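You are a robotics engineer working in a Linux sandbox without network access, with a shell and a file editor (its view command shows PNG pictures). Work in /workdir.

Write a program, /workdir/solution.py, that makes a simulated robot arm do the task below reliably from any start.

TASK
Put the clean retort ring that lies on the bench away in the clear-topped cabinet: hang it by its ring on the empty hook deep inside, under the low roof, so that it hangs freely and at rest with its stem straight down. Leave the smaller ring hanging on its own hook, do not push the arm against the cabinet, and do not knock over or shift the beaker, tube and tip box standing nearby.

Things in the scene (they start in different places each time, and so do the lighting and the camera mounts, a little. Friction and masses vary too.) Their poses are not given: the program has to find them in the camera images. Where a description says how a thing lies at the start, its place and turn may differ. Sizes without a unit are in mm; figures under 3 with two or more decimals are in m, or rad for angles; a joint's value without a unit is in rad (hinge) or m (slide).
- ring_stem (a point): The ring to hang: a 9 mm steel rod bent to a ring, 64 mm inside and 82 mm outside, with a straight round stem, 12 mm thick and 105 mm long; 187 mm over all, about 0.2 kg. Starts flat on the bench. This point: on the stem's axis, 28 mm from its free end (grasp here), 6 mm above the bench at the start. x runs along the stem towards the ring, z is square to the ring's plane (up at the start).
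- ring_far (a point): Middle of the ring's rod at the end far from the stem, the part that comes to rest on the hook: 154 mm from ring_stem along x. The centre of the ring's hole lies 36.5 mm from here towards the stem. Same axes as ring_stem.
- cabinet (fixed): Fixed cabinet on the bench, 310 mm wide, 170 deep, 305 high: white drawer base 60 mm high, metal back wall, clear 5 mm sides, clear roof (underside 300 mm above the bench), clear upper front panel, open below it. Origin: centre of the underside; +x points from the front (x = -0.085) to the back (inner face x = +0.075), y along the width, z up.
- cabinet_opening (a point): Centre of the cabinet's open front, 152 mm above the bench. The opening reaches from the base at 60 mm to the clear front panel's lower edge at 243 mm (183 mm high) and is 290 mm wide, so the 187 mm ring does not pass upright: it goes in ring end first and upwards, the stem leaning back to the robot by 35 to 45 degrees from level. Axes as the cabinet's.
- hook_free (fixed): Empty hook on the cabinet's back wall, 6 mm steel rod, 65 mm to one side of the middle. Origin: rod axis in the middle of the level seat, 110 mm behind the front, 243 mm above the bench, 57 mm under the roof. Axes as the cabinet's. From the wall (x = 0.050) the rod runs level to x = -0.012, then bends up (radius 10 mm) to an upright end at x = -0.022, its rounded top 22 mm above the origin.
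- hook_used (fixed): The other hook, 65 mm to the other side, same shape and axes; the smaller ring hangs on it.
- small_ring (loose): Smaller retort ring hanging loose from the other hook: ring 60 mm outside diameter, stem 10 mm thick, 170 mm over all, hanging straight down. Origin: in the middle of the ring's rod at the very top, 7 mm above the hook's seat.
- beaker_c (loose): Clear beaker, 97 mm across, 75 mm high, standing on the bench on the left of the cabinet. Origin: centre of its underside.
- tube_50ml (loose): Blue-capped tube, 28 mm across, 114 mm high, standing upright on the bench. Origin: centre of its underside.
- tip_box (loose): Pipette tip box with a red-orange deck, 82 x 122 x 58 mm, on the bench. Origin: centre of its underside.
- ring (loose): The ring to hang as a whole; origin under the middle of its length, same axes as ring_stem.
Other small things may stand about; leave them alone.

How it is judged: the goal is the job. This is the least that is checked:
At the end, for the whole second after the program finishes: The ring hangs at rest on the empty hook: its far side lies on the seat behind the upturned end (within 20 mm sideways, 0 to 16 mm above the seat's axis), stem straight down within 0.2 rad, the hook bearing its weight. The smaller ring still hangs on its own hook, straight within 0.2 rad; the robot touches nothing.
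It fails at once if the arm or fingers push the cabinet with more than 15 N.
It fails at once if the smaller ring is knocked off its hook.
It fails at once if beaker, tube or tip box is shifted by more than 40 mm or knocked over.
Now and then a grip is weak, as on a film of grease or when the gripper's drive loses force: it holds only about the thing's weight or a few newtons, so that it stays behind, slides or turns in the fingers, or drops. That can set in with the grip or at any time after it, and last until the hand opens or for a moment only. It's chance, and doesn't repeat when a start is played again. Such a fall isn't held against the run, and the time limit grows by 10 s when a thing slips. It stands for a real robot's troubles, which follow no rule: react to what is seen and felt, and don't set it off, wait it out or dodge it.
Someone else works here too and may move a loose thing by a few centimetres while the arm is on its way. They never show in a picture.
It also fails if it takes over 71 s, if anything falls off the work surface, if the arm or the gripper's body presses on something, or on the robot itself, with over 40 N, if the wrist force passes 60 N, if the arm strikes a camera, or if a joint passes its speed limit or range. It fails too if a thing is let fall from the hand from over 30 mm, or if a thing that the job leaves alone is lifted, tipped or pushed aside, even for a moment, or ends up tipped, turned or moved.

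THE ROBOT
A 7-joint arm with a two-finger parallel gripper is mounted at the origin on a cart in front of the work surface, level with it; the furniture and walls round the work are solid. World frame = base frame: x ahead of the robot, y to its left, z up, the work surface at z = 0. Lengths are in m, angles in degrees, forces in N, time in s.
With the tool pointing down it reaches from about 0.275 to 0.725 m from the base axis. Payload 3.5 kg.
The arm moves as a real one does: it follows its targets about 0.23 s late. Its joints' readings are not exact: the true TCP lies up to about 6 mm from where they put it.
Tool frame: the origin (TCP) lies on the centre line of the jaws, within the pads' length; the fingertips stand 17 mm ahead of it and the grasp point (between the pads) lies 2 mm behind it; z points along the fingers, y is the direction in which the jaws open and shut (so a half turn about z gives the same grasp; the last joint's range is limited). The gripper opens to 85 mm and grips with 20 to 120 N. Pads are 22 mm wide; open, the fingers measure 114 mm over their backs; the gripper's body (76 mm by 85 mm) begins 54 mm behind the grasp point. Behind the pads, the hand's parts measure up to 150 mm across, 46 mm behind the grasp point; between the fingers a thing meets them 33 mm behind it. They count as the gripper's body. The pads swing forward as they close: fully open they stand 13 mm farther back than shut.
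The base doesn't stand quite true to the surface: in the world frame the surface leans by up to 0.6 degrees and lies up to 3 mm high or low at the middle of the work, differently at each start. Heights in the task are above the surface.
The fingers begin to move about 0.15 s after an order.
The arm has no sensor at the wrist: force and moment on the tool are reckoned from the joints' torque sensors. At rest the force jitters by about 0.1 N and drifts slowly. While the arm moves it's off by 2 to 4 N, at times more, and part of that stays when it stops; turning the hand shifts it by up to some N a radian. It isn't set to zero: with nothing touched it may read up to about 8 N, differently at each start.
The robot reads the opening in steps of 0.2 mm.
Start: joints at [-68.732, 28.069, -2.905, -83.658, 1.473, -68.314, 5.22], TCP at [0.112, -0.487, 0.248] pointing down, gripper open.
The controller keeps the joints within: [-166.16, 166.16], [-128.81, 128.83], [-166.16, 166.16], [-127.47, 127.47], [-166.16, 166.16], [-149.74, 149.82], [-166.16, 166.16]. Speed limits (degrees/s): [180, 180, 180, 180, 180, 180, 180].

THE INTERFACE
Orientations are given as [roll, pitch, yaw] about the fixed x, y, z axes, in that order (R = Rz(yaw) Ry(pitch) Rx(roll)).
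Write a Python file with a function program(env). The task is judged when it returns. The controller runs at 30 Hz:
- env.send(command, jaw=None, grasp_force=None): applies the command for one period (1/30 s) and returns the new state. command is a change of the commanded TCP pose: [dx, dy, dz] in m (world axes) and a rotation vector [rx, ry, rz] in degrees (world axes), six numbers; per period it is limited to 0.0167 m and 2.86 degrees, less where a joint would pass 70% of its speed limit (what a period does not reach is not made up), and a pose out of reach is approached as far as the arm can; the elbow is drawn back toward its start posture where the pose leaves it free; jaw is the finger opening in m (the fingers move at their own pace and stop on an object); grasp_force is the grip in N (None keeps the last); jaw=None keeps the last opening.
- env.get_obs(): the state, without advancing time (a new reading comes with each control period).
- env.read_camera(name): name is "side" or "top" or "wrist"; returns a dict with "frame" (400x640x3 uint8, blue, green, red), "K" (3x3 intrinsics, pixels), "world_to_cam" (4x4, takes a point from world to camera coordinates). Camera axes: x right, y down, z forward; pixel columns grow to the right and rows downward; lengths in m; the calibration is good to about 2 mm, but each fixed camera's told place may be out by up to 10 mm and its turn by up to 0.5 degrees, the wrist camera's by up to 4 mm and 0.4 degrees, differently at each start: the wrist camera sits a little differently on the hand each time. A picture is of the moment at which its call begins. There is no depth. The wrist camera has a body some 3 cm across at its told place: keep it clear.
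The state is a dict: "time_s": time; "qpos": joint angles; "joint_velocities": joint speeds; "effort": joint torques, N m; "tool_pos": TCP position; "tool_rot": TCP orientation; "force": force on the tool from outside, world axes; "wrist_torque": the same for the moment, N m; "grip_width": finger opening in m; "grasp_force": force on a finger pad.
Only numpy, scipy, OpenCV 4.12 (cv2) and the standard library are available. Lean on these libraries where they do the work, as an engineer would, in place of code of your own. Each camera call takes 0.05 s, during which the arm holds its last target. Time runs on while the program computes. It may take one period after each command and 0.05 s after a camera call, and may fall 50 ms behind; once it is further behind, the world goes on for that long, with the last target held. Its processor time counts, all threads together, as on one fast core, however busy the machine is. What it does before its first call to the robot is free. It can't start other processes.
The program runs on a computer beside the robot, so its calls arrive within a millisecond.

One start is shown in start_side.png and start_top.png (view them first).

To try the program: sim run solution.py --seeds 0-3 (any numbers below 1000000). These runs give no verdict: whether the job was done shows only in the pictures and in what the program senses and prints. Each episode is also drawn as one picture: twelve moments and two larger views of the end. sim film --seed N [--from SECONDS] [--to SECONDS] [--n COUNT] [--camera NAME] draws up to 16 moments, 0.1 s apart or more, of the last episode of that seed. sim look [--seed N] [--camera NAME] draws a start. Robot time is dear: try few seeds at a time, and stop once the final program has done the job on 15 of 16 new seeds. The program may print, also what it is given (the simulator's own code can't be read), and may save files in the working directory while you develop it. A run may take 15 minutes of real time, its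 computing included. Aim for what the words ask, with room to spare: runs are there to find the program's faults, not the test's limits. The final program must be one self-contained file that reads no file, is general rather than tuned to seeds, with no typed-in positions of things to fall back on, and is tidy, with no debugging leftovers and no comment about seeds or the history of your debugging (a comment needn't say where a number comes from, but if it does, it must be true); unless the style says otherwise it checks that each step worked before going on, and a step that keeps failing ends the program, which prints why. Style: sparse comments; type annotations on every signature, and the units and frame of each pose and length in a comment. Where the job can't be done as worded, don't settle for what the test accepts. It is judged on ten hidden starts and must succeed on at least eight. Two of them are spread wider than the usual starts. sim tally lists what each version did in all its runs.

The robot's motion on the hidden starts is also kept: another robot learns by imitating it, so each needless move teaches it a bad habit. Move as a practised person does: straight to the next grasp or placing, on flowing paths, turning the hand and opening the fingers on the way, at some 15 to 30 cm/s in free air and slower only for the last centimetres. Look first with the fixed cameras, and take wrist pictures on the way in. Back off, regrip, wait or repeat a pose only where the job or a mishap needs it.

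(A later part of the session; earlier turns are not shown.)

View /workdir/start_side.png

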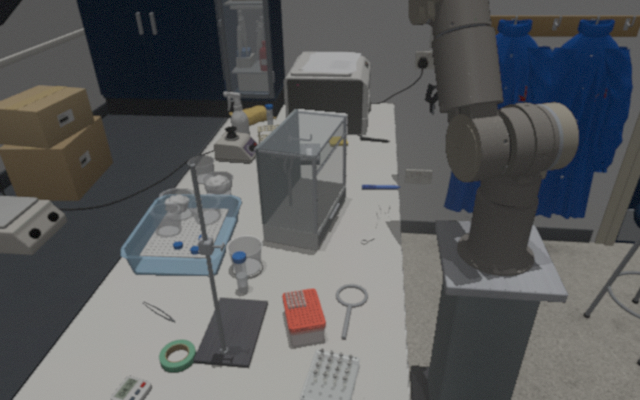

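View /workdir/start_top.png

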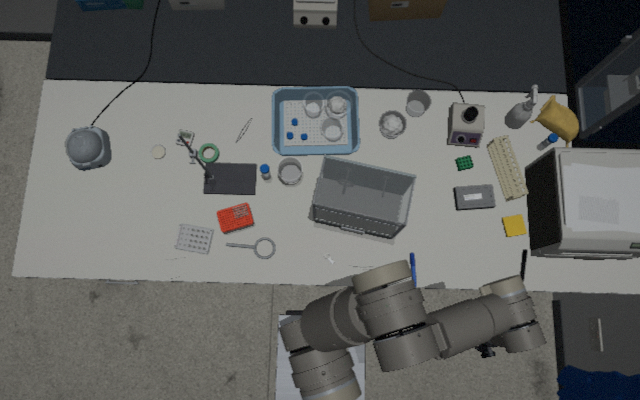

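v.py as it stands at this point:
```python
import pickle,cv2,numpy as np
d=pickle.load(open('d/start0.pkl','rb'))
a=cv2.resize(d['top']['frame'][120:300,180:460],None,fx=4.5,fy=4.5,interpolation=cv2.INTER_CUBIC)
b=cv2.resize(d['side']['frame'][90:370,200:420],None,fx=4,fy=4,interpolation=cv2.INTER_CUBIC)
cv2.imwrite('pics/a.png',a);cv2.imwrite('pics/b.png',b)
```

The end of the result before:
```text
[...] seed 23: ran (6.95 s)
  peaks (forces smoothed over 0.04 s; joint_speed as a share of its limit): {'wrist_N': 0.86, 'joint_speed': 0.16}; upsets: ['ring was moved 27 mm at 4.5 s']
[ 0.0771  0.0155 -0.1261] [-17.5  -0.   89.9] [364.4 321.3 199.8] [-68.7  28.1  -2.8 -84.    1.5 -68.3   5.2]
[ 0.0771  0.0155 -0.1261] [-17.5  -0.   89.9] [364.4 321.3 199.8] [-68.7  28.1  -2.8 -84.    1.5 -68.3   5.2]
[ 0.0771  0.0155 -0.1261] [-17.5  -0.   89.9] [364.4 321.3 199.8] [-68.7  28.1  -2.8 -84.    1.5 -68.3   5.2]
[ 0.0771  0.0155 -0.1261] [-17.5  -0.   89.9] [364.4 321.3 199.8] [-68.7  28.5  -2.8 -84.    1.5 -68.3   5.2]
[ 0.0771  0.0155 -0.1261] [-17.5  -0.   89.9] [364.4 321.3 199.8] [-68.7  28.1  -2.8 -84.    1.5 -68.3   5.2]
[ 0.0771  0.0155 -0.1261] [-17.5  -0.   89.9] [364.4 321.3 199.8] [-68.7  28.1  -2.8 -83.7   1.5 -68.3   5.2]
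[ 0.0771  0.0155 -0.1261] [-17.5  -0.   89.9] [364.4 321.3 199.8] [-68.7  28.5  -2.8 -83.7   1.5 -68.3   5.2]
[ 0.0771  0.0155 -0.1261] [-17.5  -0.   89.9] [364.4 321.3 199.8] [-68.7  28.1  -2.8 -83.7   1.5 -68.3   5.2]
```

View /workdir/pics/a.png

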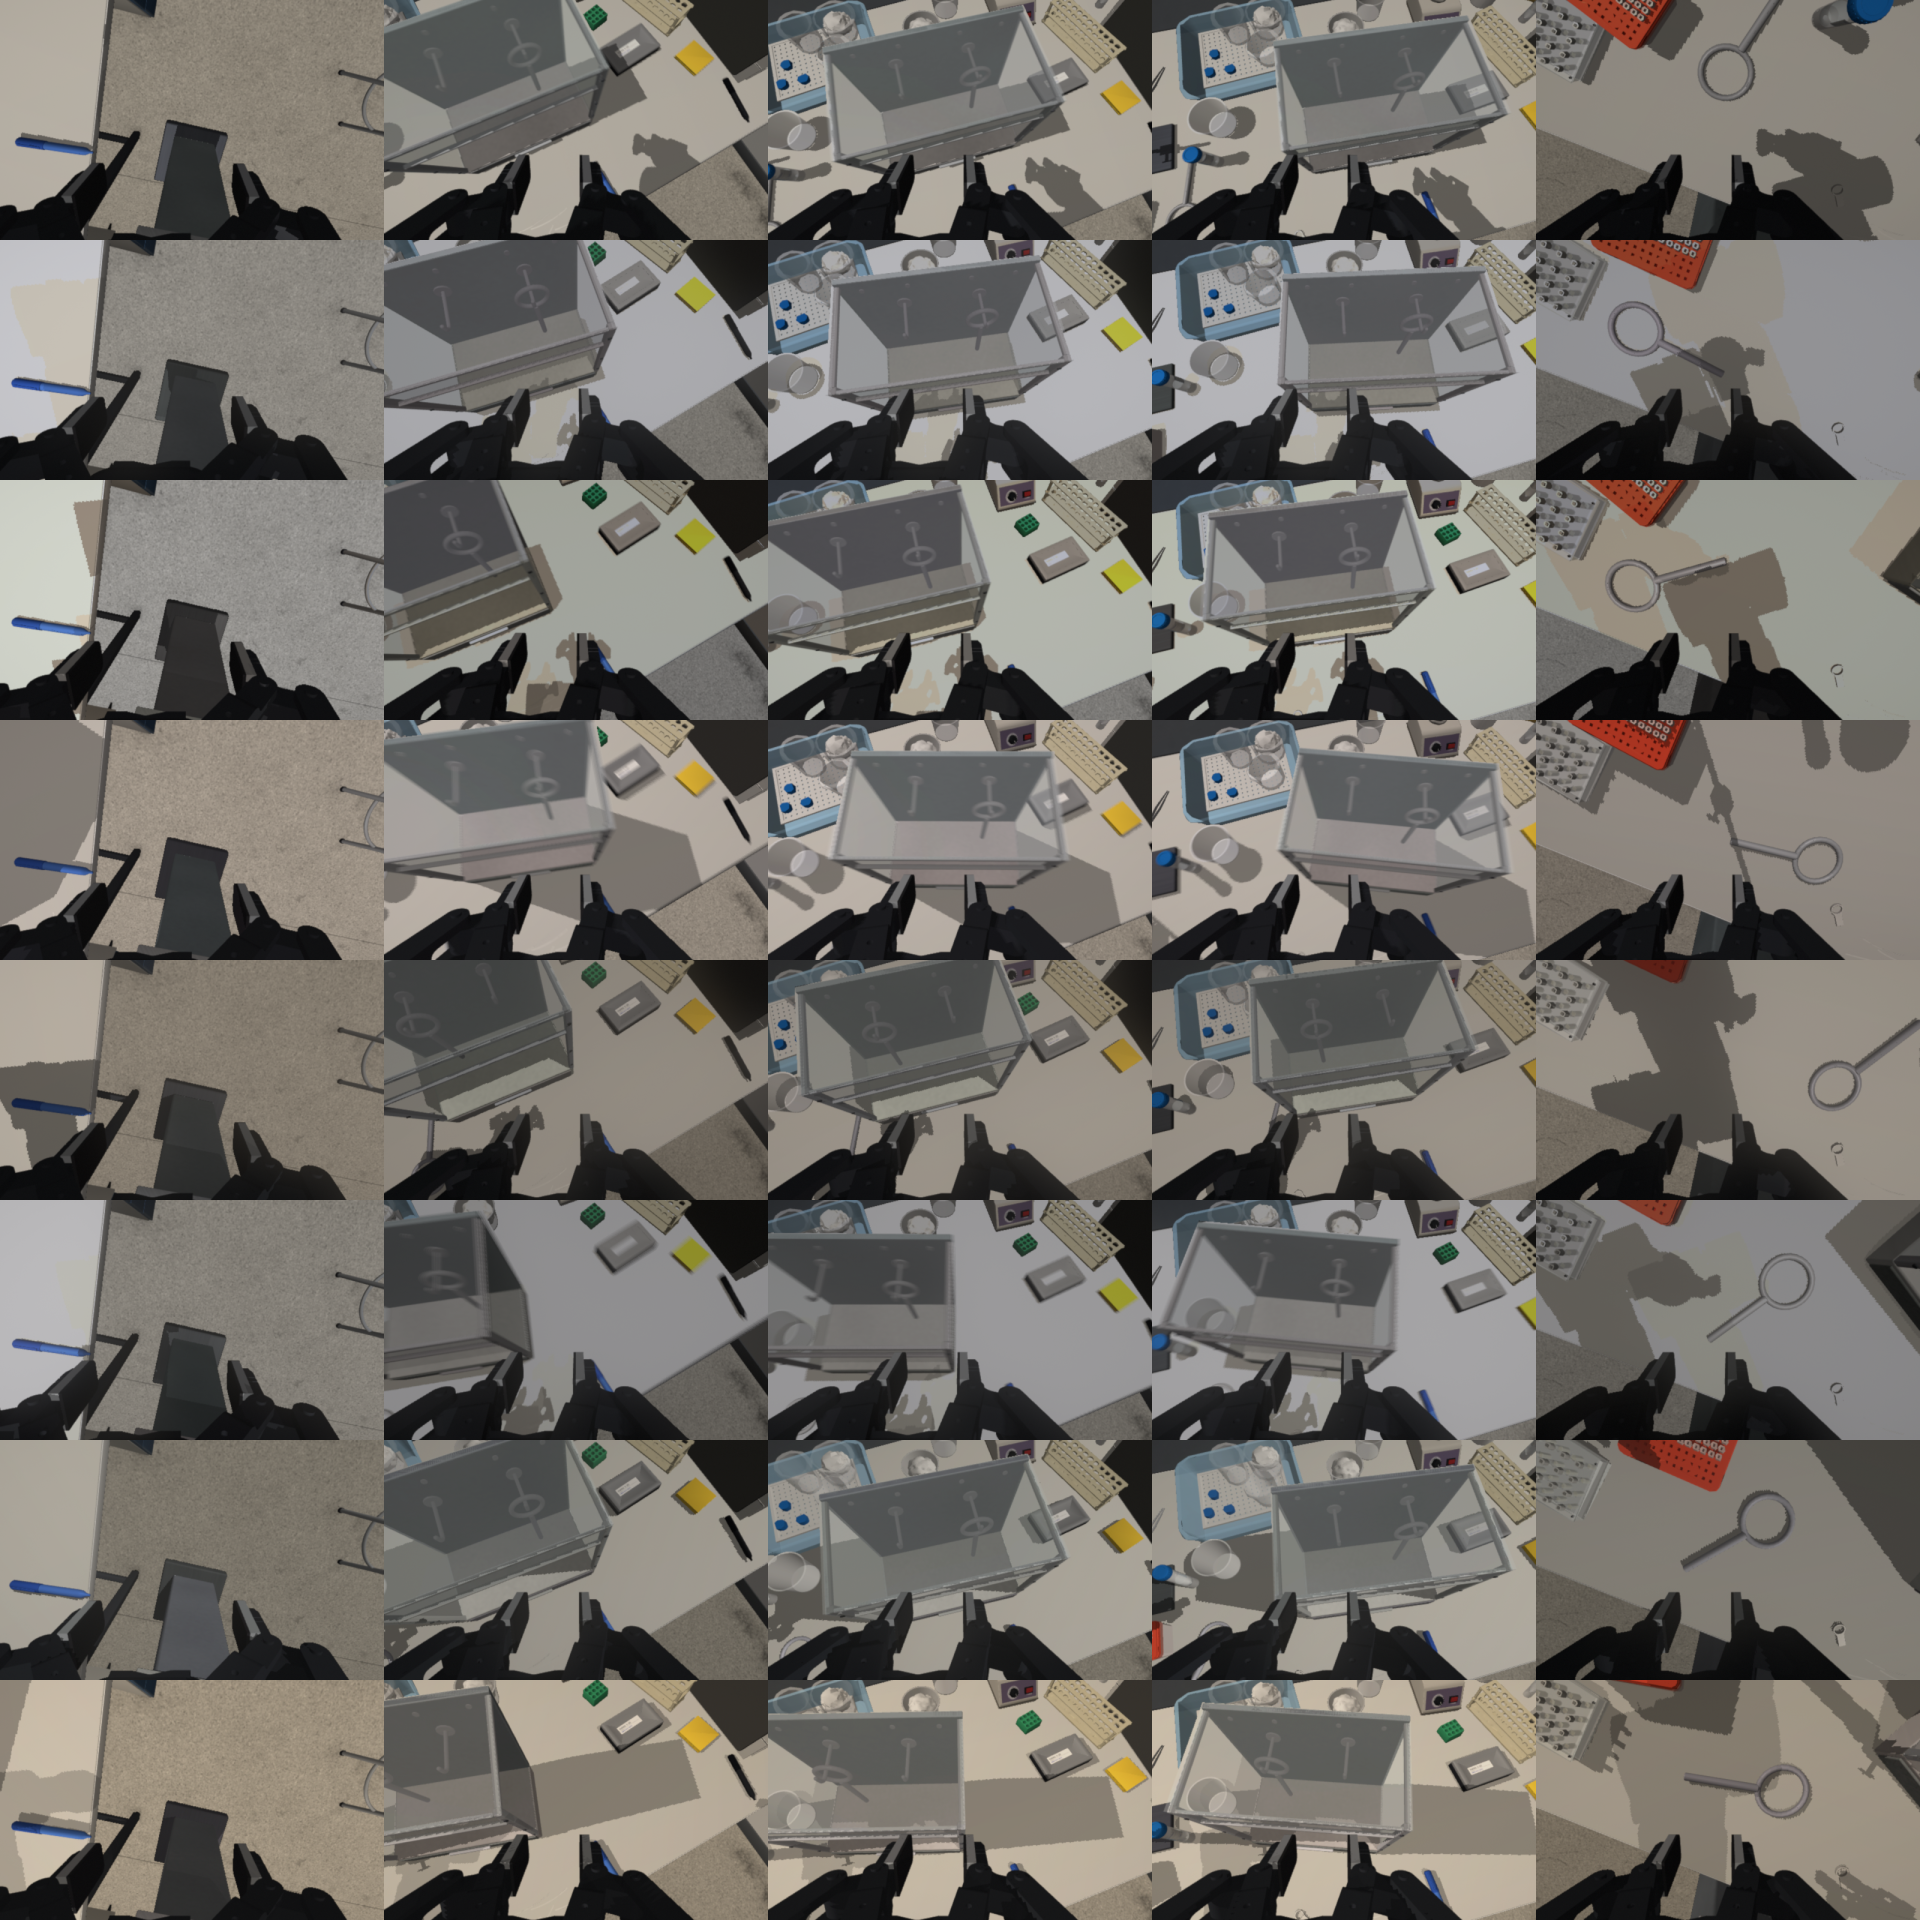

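```bash
cd /workdir; python3 - <<'E'
import pickle,cv2,numpy as np
rows=[]
for n in range(8):
    log,pics=pickle.load(open(f'd/look{n}.pkl','rb'))
    g=lambda im:(255*(im/255.)**.5).astype(np.uint8)
    rows.append(cv2.resize(g(pics[4][1]['wrist']['frame'][235:355,170:400]),None,fx=4,fy=4,interpolation=cv2.INTER_CUBIC)); print(pics[4][0]['grip_width'],[round(l[0]['grip_width'],4) for l in log[:40:3]])
cv2.imwrite('pics/a.png',np.vstack([np.hstack(rows[i:i+2]) for i in (0,2,4,6)]))
o=pics[4][0];c=pics[4][1]['wrist']
from scipy.spatial.transform import Rotation as R
r=R.from_euler('xyz',o['tool_rot'],degrees=True)
for p in ([.011,.018,.0157],[.011,-.018,.0157],[-.011,.018,.0157],[.011,.018,-.0218],[.011,.0255,.0157]):
    x=c['K']@(c['world_to_cam']@np.r_[o['tool_pos']+r.apply(p),1])[:3];print(p,x[:2]/x[2],(x[:2]/x[2]-[170,235])*4)
E
```

View /workdir/pics/a.png

```text
0.036022 [0.0853, 0.0853, 0.0755, 0.0614, 0.0465, 0.036, 0.036, 0.036, 0.036, 0.036, 0.036, 0.036, 0.036, 0.036]
0.036022 [0.0853, 0.0853, 0.0755, 0.0614, 0.0465, 0.036, 0.036, 0.036, 0.036, 0.036, 0.036, 0.036, 0.036, 0.036]
0.036022 [0.0853, 0.0853, 0.0755, 0.0614, 0.0465, 0.036, 0.036, 0.036, 0.036, 0.036, 0.036, 0.036, 0.036, 0.036]
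0.036022 [0.0853, 0.0853, 0.0755, 0.0614, 0.0465, 0.036, 0.036, 0.036, 0.036, 0.036, 0.036, 0.036, 0.036, 0.036]
0.036022 [0.0853, 0.0853, 0.0755, 0.0614, 0.0465, 0.036, 0.036, 0.036, 0.036, 0.036, 0.036, 0.036, 0.036, 0.036]
0.036022 [0.0853, 0.0853, 0.0755, 0.0614, 0.0465, 0.036, 0.036, 0.036, 0.036, 0.036, 0.036, 0.036, 0.036, 0.036]
0.036022 [0.0853, 0.0853, 0.0755, 0.0614, 0.0465, 0.036, 0.036, 0.036, 0.036, 0.036, 0.036, 0.036, 0.036, 0.036]
0.036022 [0.0853, 0.0853, 0.0755, 0.0614, 0.0465, 0.036, 0.036, 0.036, 0.036, 0.036, 0.036, 0.036, 0.036, 0.036]
[0.011, 0.018, 0.0157] [327.02597321 247.92183518] [628.10389283  51.68734071]
[0.011, -0.018, 0.0157] [242.42105158 247.79685012] [289.68420633  51.18740046]
[-0.011, 0.018, 0.0157] [326.71398096 293.26177181] [626.85592384 233.04708724]
[0.011, 0.018, -0.0218] [328.73588515 296.72198701] [634.94354059 246.88794803]
[0.011, 0.0255, 0.0157] [344.65022204 247.94787111] [698.60088817  51.79148443]
```

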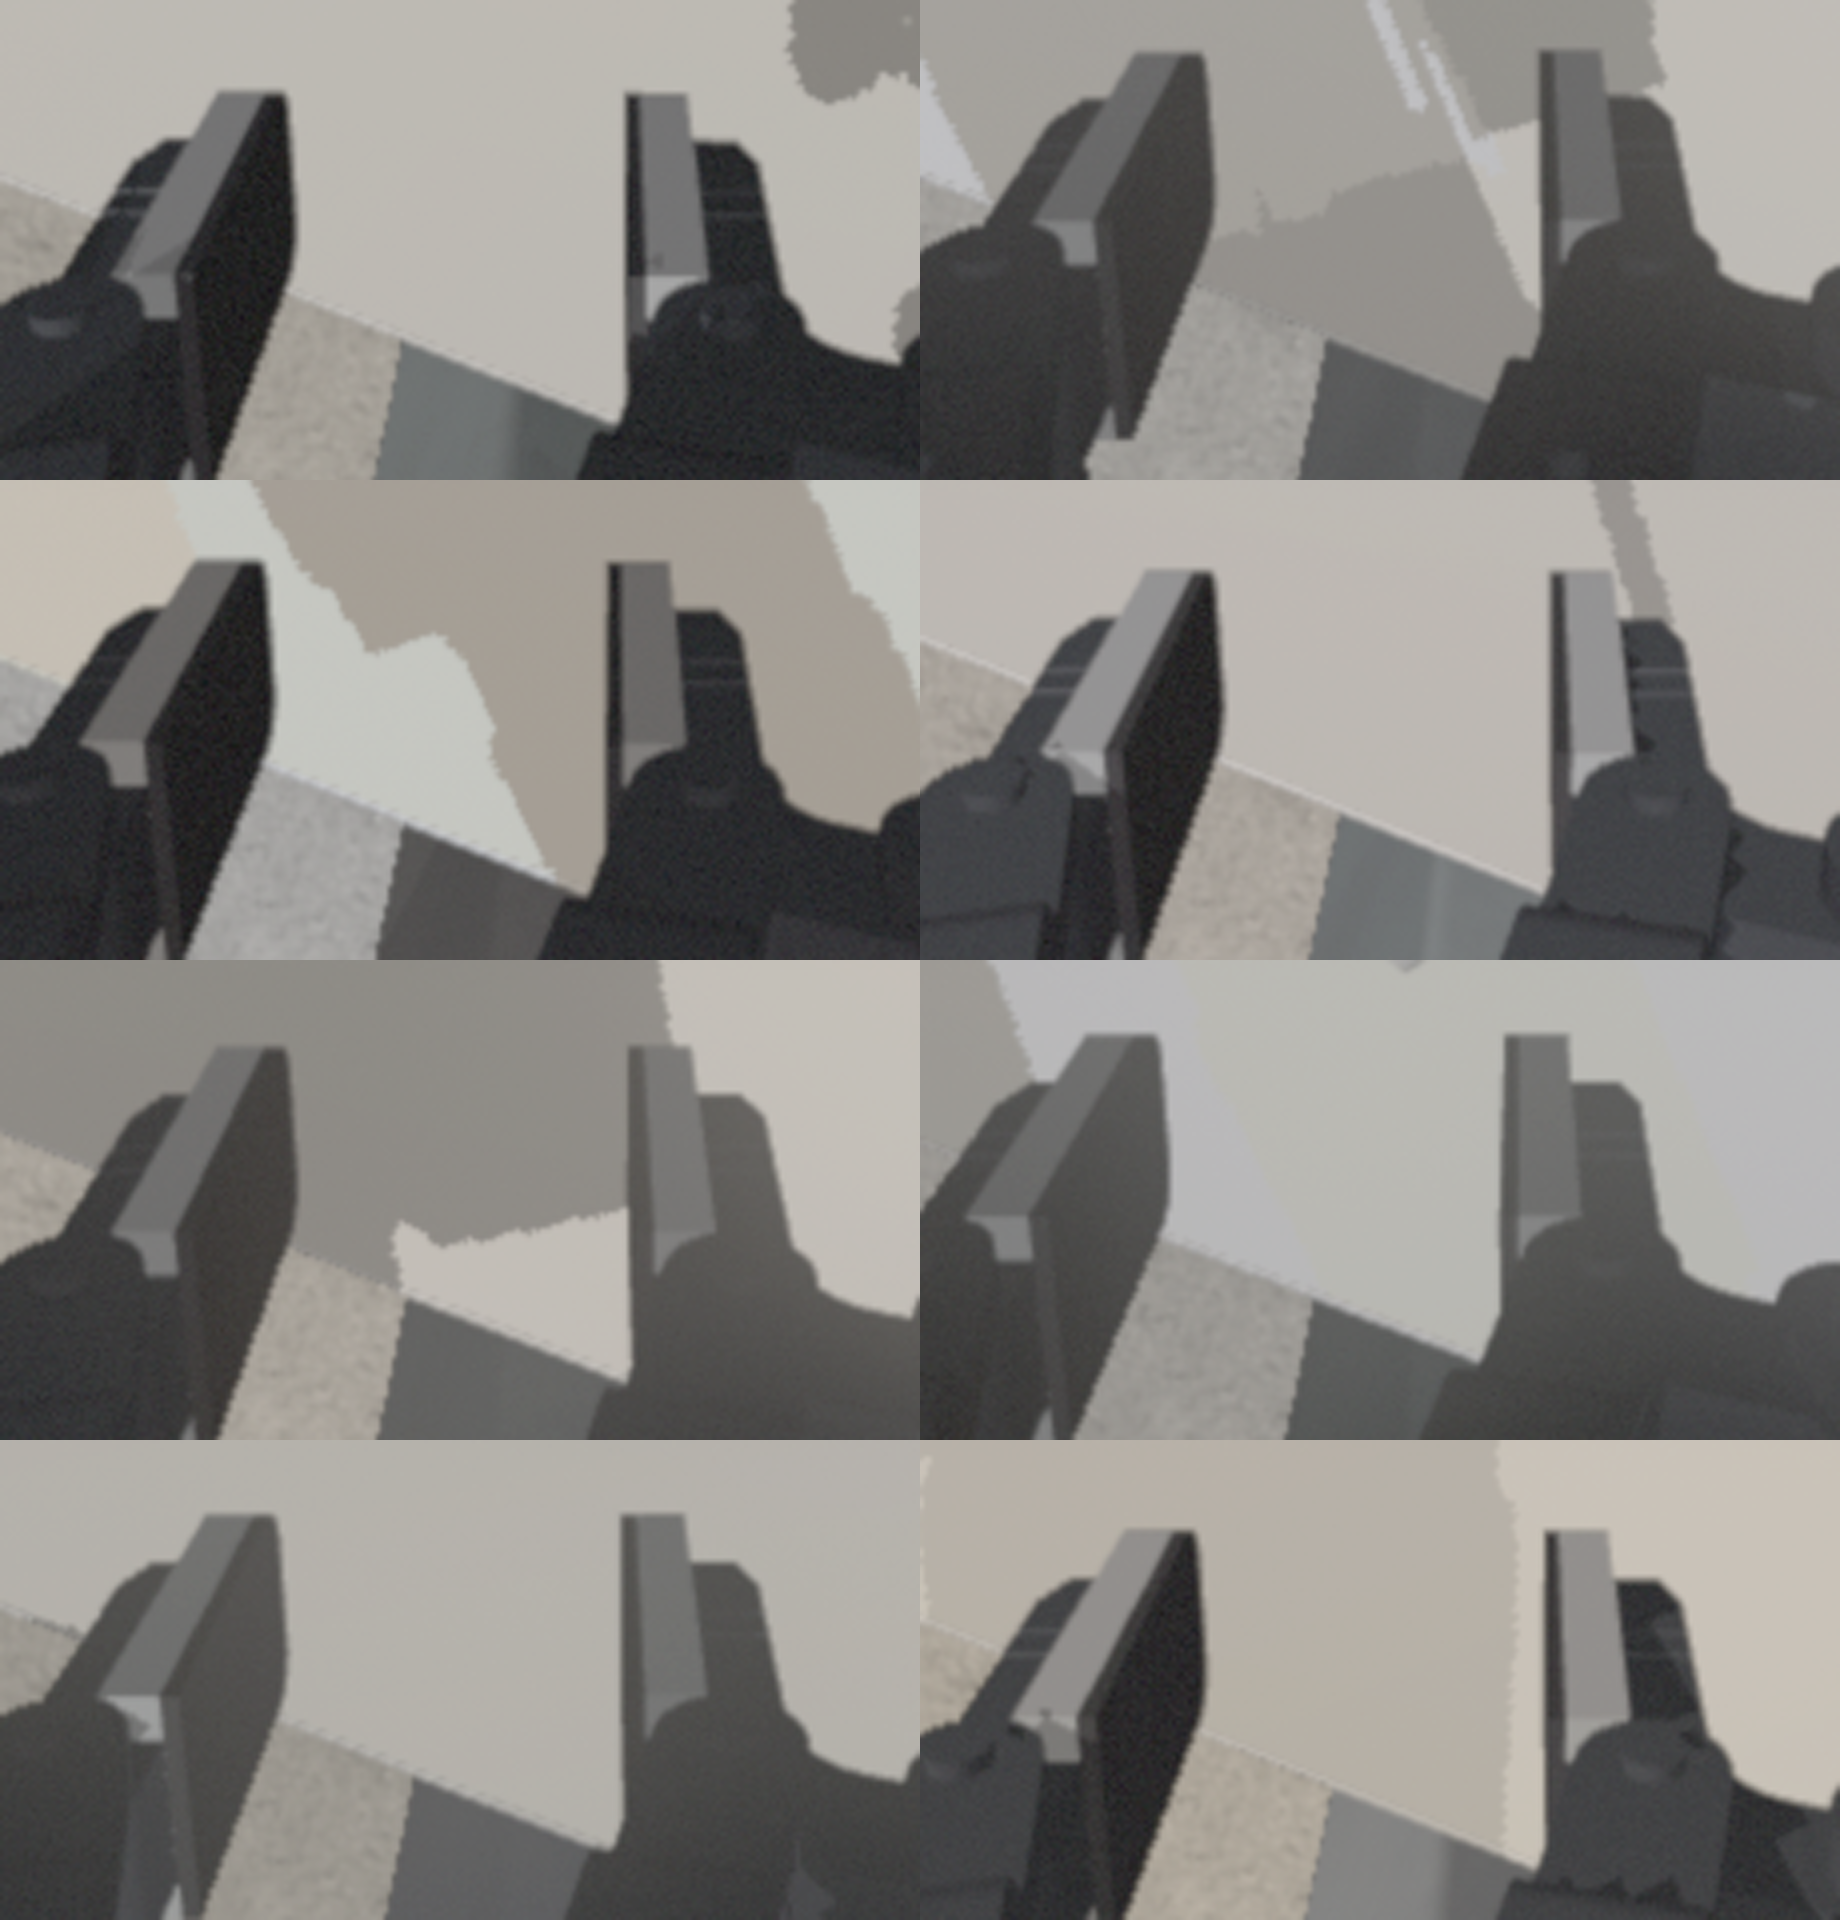

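```bash
cd /workdir; cat > vis.py <<'E'
from __future__ import annotations
from dataclasses import dataclass
import cv2
import numpy as np
from numpy.typing import NDArray
from scipy.spatial.transform import Rotation
Arr = NDArray[np.float64]
cv2.setNumThreads(1)

def pose(xyz=(0, 0, 0), axes="z", angles=0.0):
    T = np.eye(4)
    T[:3, :3] = Rotation.from_euler(axes, angles, degrees=True).as_matrix()
    T[:3, 3] = xyz
    return T

def apply(T, p):
    return np.asarray(p) @ T[:3, :3].T + T[:3, 3]

def line(a, b, n, radius=0.0):
    a, b = np.array(a, float), np.array(b, float)
    p = a + np.linspace(0, 1, n)[:, None] * (b - a)
    return outline(p, np.tile((b - a) / np.linalg.norm(b - a), (n, 1)), radius)

def outline(p, t, radius):
    return np.vstack([np.c_[p, t, np.full(len(p), r)] for r in ({radius, -radius})])

def hoop(centre, size, rod, n):
    a = np.linspace(0.3, 2 * np.pi - 0.3, n)
    z = np.zeros(n)
    return outline(centre + size * np.c_[-np.cos(a), np.sin(a), z], np.c_[np.sin(a), np.cos(a), z], rod)

def moved(T, m):
    return np.c_[apply(T, m[:, :3]), m[:, 3:6] @ T[:3, :3].T, m[:, 6]]

class View:
    def __init__(self, shot, T=None, mask=None):
        self.K = np.asarray(shot["K"]); self.T = np.asarray(shot["world_to_cam"]) if T is None else T
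        self.raw=shot["frame"]
        self.img = np.log(cv2.GaussianBlur(shot["frame"].astype(np.float32), (0, 0), 0.7) + 30)
        self.mask = np.zeros(self.img.shape[:2], np.uint8)
        self.mask[3:-3, 3:-3] = 1
    def project(self, p):
        c = apply(self.T, p) @ self.K.T
        return c[..., :2] / np.maximum(c[..., 2:], 1e-3)
    def edges(self, m):
        c = apply(self.T, m[:, :3]); t = m[:, 3:6] @ self.T[:3, :3].T
        side = np.cross(t, c); side /= np.linalg.norm(side, axis=1, keepdims=True) + 1e-12
        c = c + side * m[:, 6:]
        z = np.maximum(c[:, 2:], 1e-3)
        uv = (c @ self.K.T)[:, :2] / z
        n = side[:, :2] / (np.linalg.norm(side[:, :2], axis=1, keepdims=True) + 1e-12)
        grad = np.c_[n, -(n * c[:, :2]).sum(1, keepdims=True) / z] * self.K[0, 0] / z
        seen = (sample(self.mask, uv[:, None], cv2.INTER_NEAREST)[:, 0] > 0) & (c[:, 2] > 0.02)
        return uv, n, grad @ self.T[:3, :3], seen
    def profile(self, uv, n, reach):
        s = np.arange(-reach - 2, reach + 3)
        pts = uv[:, None] + s[:, None] * n[:, None]
        t = n[:, None, ::-1] * (-1.3, 1.3)
        v = sum(sample(self.img, pts + k * t) for k in (-1, 0, 1)) / 3
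        return np.linalg.norm(v[:, 2:] - v[:, :-2], axis=2) / 3.46
    def match(self, m, reach):
        uv, n, grad, seen = self.edges(m)
        g = self.profile(uv, n, reach)
        a, b, c = g[:, :-2], g[:, 1:-1], g[:, 2:]
        d = np.arange(-reach, reach + 1) + 0.5 * (a - c) / np.minimum(a - 2 * b + c, -1e-6)
        w = np.where((b > a) & (b >= c), b**2 / (b**2 + 0.02**2), 0) * seen[:, None]
        return np.clip(d,-reach-1,reach+1), w, grad, seen
    def flat(self, centre, half, step):
        A = np.array([[step, 0, centre[0] - half[0]], [0, step, centre[1] - half[1]], [0, 0, centre[2]], [0, 0, 1]])
        H = self.K @ self.T[:3] @ A
        size = tuple(int(2 * h / step) + 1 for h in half)
        warp = lambda im, f: cv2.warpPerspective(im, H, size, flags=f | cv2.WARP_INVERSE_MAP)
        im = cv2.GaussianBlur(warp(self.img, cv2.INTER_LINEAR), (0, 0), 0.7)
        ok = cv2.erode(warp(self.mask, cv2.INTER_NEAREST), np.ones((5, 5), np.uint8))
        gx, gy = (cv2.Sobel(im, cv2.CV_32F, *o, scale=0.125) for o in ((1, 0), (0, 1)))
        mean = lambda x: cv2.transform(x, np.full((1, 3), 1 / 3))
        xx, yy, xy = mean(gx * gx), mean(gy * gy), mean(gx * gy)
        return np.dstack([xx - yy, 2 * xy]) * (ok / (xx + yy + np.float32(0.015**2)))[..., None]

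def sample(img, uv, how=cv2.INTER_LINEAR):
    return cv2.remap(img, np.clip(uv,-1e4,1e4).astype(np.float32), None, how)

def correlate(field, m, step):
    n = np.c_[-m[:, 4], m[:, 3]]
    p = np.rint((m[:, :2] + n * m[:, 6:]) / step).astype(int)
    lo = np.minimum(p.min(0), 0); size = np.maximum(p.max(0), 0) - lo + 1
    kernel = np.zeros((size[1], size[0], 2), np.float32)
    np.add.at(kernel, (p[:, 1] - lo[1], p[:, 0] - lo[0]), np.c_[n[:, 0]**2 - n[:, 1]**2, 2 * n[:, 0] * n[:, 1]])
    return sum(cv2.filter2D(field[..., k], -1, kernel[..., k], anchor=tuple(-lo), borderType=cv2.BORDER_CONSTANT) for k in (0, 1))

def fit(views, model, T, sigma, widths, prior=None):
    T = T.copy(); prior = T.copy() if prior is None else prior
    stiff = 1 / np.square(sigma)
    for width in widths:
        m = moved(T, model)
        off = np.r_[T[:3, 3] - prior[:3, 3], Rotation.from_matrix(T[:3, :3] @ prior[:3, :3].T).as_rotvec()]
        H, b = np.diag(stiff), -stiff * off
        hit, count = 0.0, 0
        for v in views:
            d, w, grad, seen = v.match(m, int(2 * width) + 1)
            hit += (w * (np.abs(d) < 1.2)).max(1).sum(); count += seen.sum()
            w = w * np.exp(-0.5 * (d / width)**2)
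            k = w.argmax(1)[:, None]
            d, w = np.take_along_axis(d, k, 1)[:, 0], w.max(1) / 2**2
            J = np.c_[grad, np.cross(m[:, :3] - T[:3, 3], grad)]
            H += J.T @ (J * w[:, None]); b += J.T @ (w * d)
        x = np.linalg.solve(H, b)
        T[:3, 3] += x[:3]; T[:3, :3] = Rotation.from_rotvec(x[3:]).as_matrix() @ T[:3, :3]
    return T, hit / max(count, 1), count

def draw(v, m, scale=3, box=None):
    uv, n, _, seen = v.edges(m)
    im = cv2.resize(v.raw, None, fx=scale, fy=scale, interpolation=cv2.INTER_CUBIC)
    im = np.clip((im.astype(float)-25)*1.6,0,255).astype(np.uint8)
    for p, s in zip((uv + .5) * scale - .5, seen):
        if np.abs(p).max()<1e4: cv2.circle(im, tuple(np.rint(p).astype(int)), 1, (0, 0, 255) if s else (255, 0, 0), -1)
    return im

RING = np.vstack([hoop(np.array([0.1175, 0, -0.0]), 0.0365, 0.0045, 60), line((-0.026, 0, 0), (0.074, 0, 0), 36, 0.006), line((-0.028, -0.004, 0), (-0.028, 0.004, 0), 6)])
def both(a,b,n,r=0.0):
    f=np.array([1,-1,1]); return np.vstack([line(a,b,n,r),line(a*f,b*f,n,r)])
ROOF = np.vstack([line((x, -.15, .305), (x, .15, .305), 60) for x in (-.085, .085)] + [both(np.array((-.08,.155,.305)),np.array((.08,.155,.305)),32)])
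FLOOR = np.vstack([line((x, -.15, .06), (x, .15, .06), 60) for x in (-.085, .075)])
def find_cabinet(top):
    centre, half, step = np.array([0.62, 0.0]), (0.33, 0.65), 0.005
    fields = [(top.flat((*centre, m[0, 2]), half, step), m) for m in (ROOF, FLOOR)]
    best = (-1.0, np.eye(4))
    for yaw in np.arange(-50, 51, 2.5):
        T = pose(angles=yaw)
        s = sum(correlate(f, moved(T, m), step) for f, m in fields)
        _, peak, _, at = cv2.minMaxLoc(s)
        if peak > best[0]:
            T[:2, 3] = centre - half + np.array(at) * step
            best = (peak, T)
    return best[1], best[0]/(len(ROOF)+len(FLOOR))
def find_ring(view, centre, half, step, yaws):
    f = view.flat(centre, half, step)
    best = (-1.0, np.eye(4))
    for yaw in yaws:
        T = pose(angles=yaw)
        _, peak, _, at = cv2.minMaxLoc(correlate(f, moved(T, RING), step))
        if peak > best[0]:
            T[:3, 3] = np.r_[centre[:2] - np.array(half) + np.array(at) * step, centre[2]]
            best = (peak, T)
    return best[1], best[0]/len(RING)
E
cat > t1.py <<'E'
from vis import *
import pickle,time
d=pickle.load(open('d/start0.pkl','rb'))['top']
ims=[]
for s in range(1,25):
    v=View(dict(d,frame=cv2.imread(f'd/top_{s}.png')))
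    t=time.time();T,sc=find_cabinet(v);t1=time.time()
    Tr,sr=find_ring(v,np.array([.5,.1,.005]),(.25,.5),.0025,np.arange(0,360,6))
    print(s,T[:2,3].round(3),np.degrees(np.arctan2(T[1,0],T[0,0])).round(),round(sc,2),Tr[:2,3].round(3),np.degrees(np.arctan2(Tr[1,0],Tr[0,0])).round(),round(sr,2),round(t1-t,2),round(time.time()-t1,2))
    ims.append(cv2.resize(draw(v,np.vstack([moved(T,np.vstack([ROOF,FLOOR]))[::3],moved(Tr,RING)[::5]]),2)[220:620,340:940],None,fx=.75,fy=.75,interpolation=cv2.INTER_AREA))
cv2.imwrite('pics/a.png',np.vstack([np.hstack(ims[i*4:i*4+4]) for i in range(6)]))
E
python3 t1.py
```

View /workdir/pics/a.png

```text
1 [ 0.605 -0.17 ] -2.0 0.9 [0.562 0.132] 120.0 0.87 0.36 0.47
2 [ 0.6   -0.215] -2.0 0.8 [0.602 0.238] 174.0 0.84 0.34 0.45
3 [ 0.585 -0.215] -10.0 0.86 [0.45  0.112] 60.0 0.79 0.33 0.45
4 [ 0.565 -0.215] -10.0 0.85 [0.358 0.247] 90.0 0.82 0.33 0.47
5 [ 0.625 -0.24 ] -15.0 0.79 [0.565 0.092] 78.0 0.78 0.34 0.46
6 [ 0.6  -0.23] -18.0 0.8 [0.55  0.185] 150.0 0.67 0.36 0.48
7 [ 0.58  -0.215] -15.0 0.75 [0.51  0.305] -102.0 0.84 0.35 0.48
8 [ 0.625 -0.12 ] 0.0 0.8 [0.43 0.27] 138.0 0.64 0.36 0.49
9 [ 0.57 -0.27] -22.0 0.83 [0.422 0.218] -60.0 0.83 0.34 0.46
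10 [ 0.64 -0.2 ] -12.0 0.82 [0.548 0.188] 108.0 0.81 0.35 0.45
11 [ 0.55 -0.24] -20.0 0.85 [0.397 0.19 ] -78.0 0.85 0.33 0.48
12 [ 0.575 -0.245] -20.0 0.83 [0.525 0.147] -78.0 0.68 0.33 0.46
13 [ 0.6   -0.255] -12.0 0.76 [0.502 0.298] -48.0 0.72 0.32 0.45
14 [ 0.62  -0.195] -5.0 0.8 [0.568 0.022] 156.0 0.73 0.33 0.45
15 [ 0.6 -0.1] -22.0 0.85 [0.405 0.225] -30.0 0.58 0.36 0.46
16 [ 0.59 -0.2 ] -15.0 0.87 [0.572 0.213] -126.0 0.79 0.34 0.45
17 [ 0.585 -0.26 ] -12.0 0.82 [0.462 0.045] 36.0 0.83 0.33 0.45
18 [ 0.61 -0.23] -22.0 0.85 [0.63 0.07] 162.0 0.83 0.34 0.48
19 [ 0.61  -0.185] -20.0 0.79 [0.512 0.047] 66.0 0.76 0.34 0.47
20 [ 0.595 -0.195] -2.0 0.75 [0.575 0.452] -102.0 0.54 0.33 0.45
21 [ 0.555 -0.15 ] -10.0 0.86 [0.468 0.145] 96.0 0.81 0.33 0.43
22 [ 0.55  -0.225] -10.0 0.85 [0.415 0.162] 84.0 0.64 0.32 0.44
23 [ 0.615 -0.075] -15.0 0.72 [0.408 0.265] -72.0 0.83 0.34 0.45
24 [ 0.6   -0.265] -15.0 0.75 [0.565 0.172] -78.0 0.71 0.34 0.46
```

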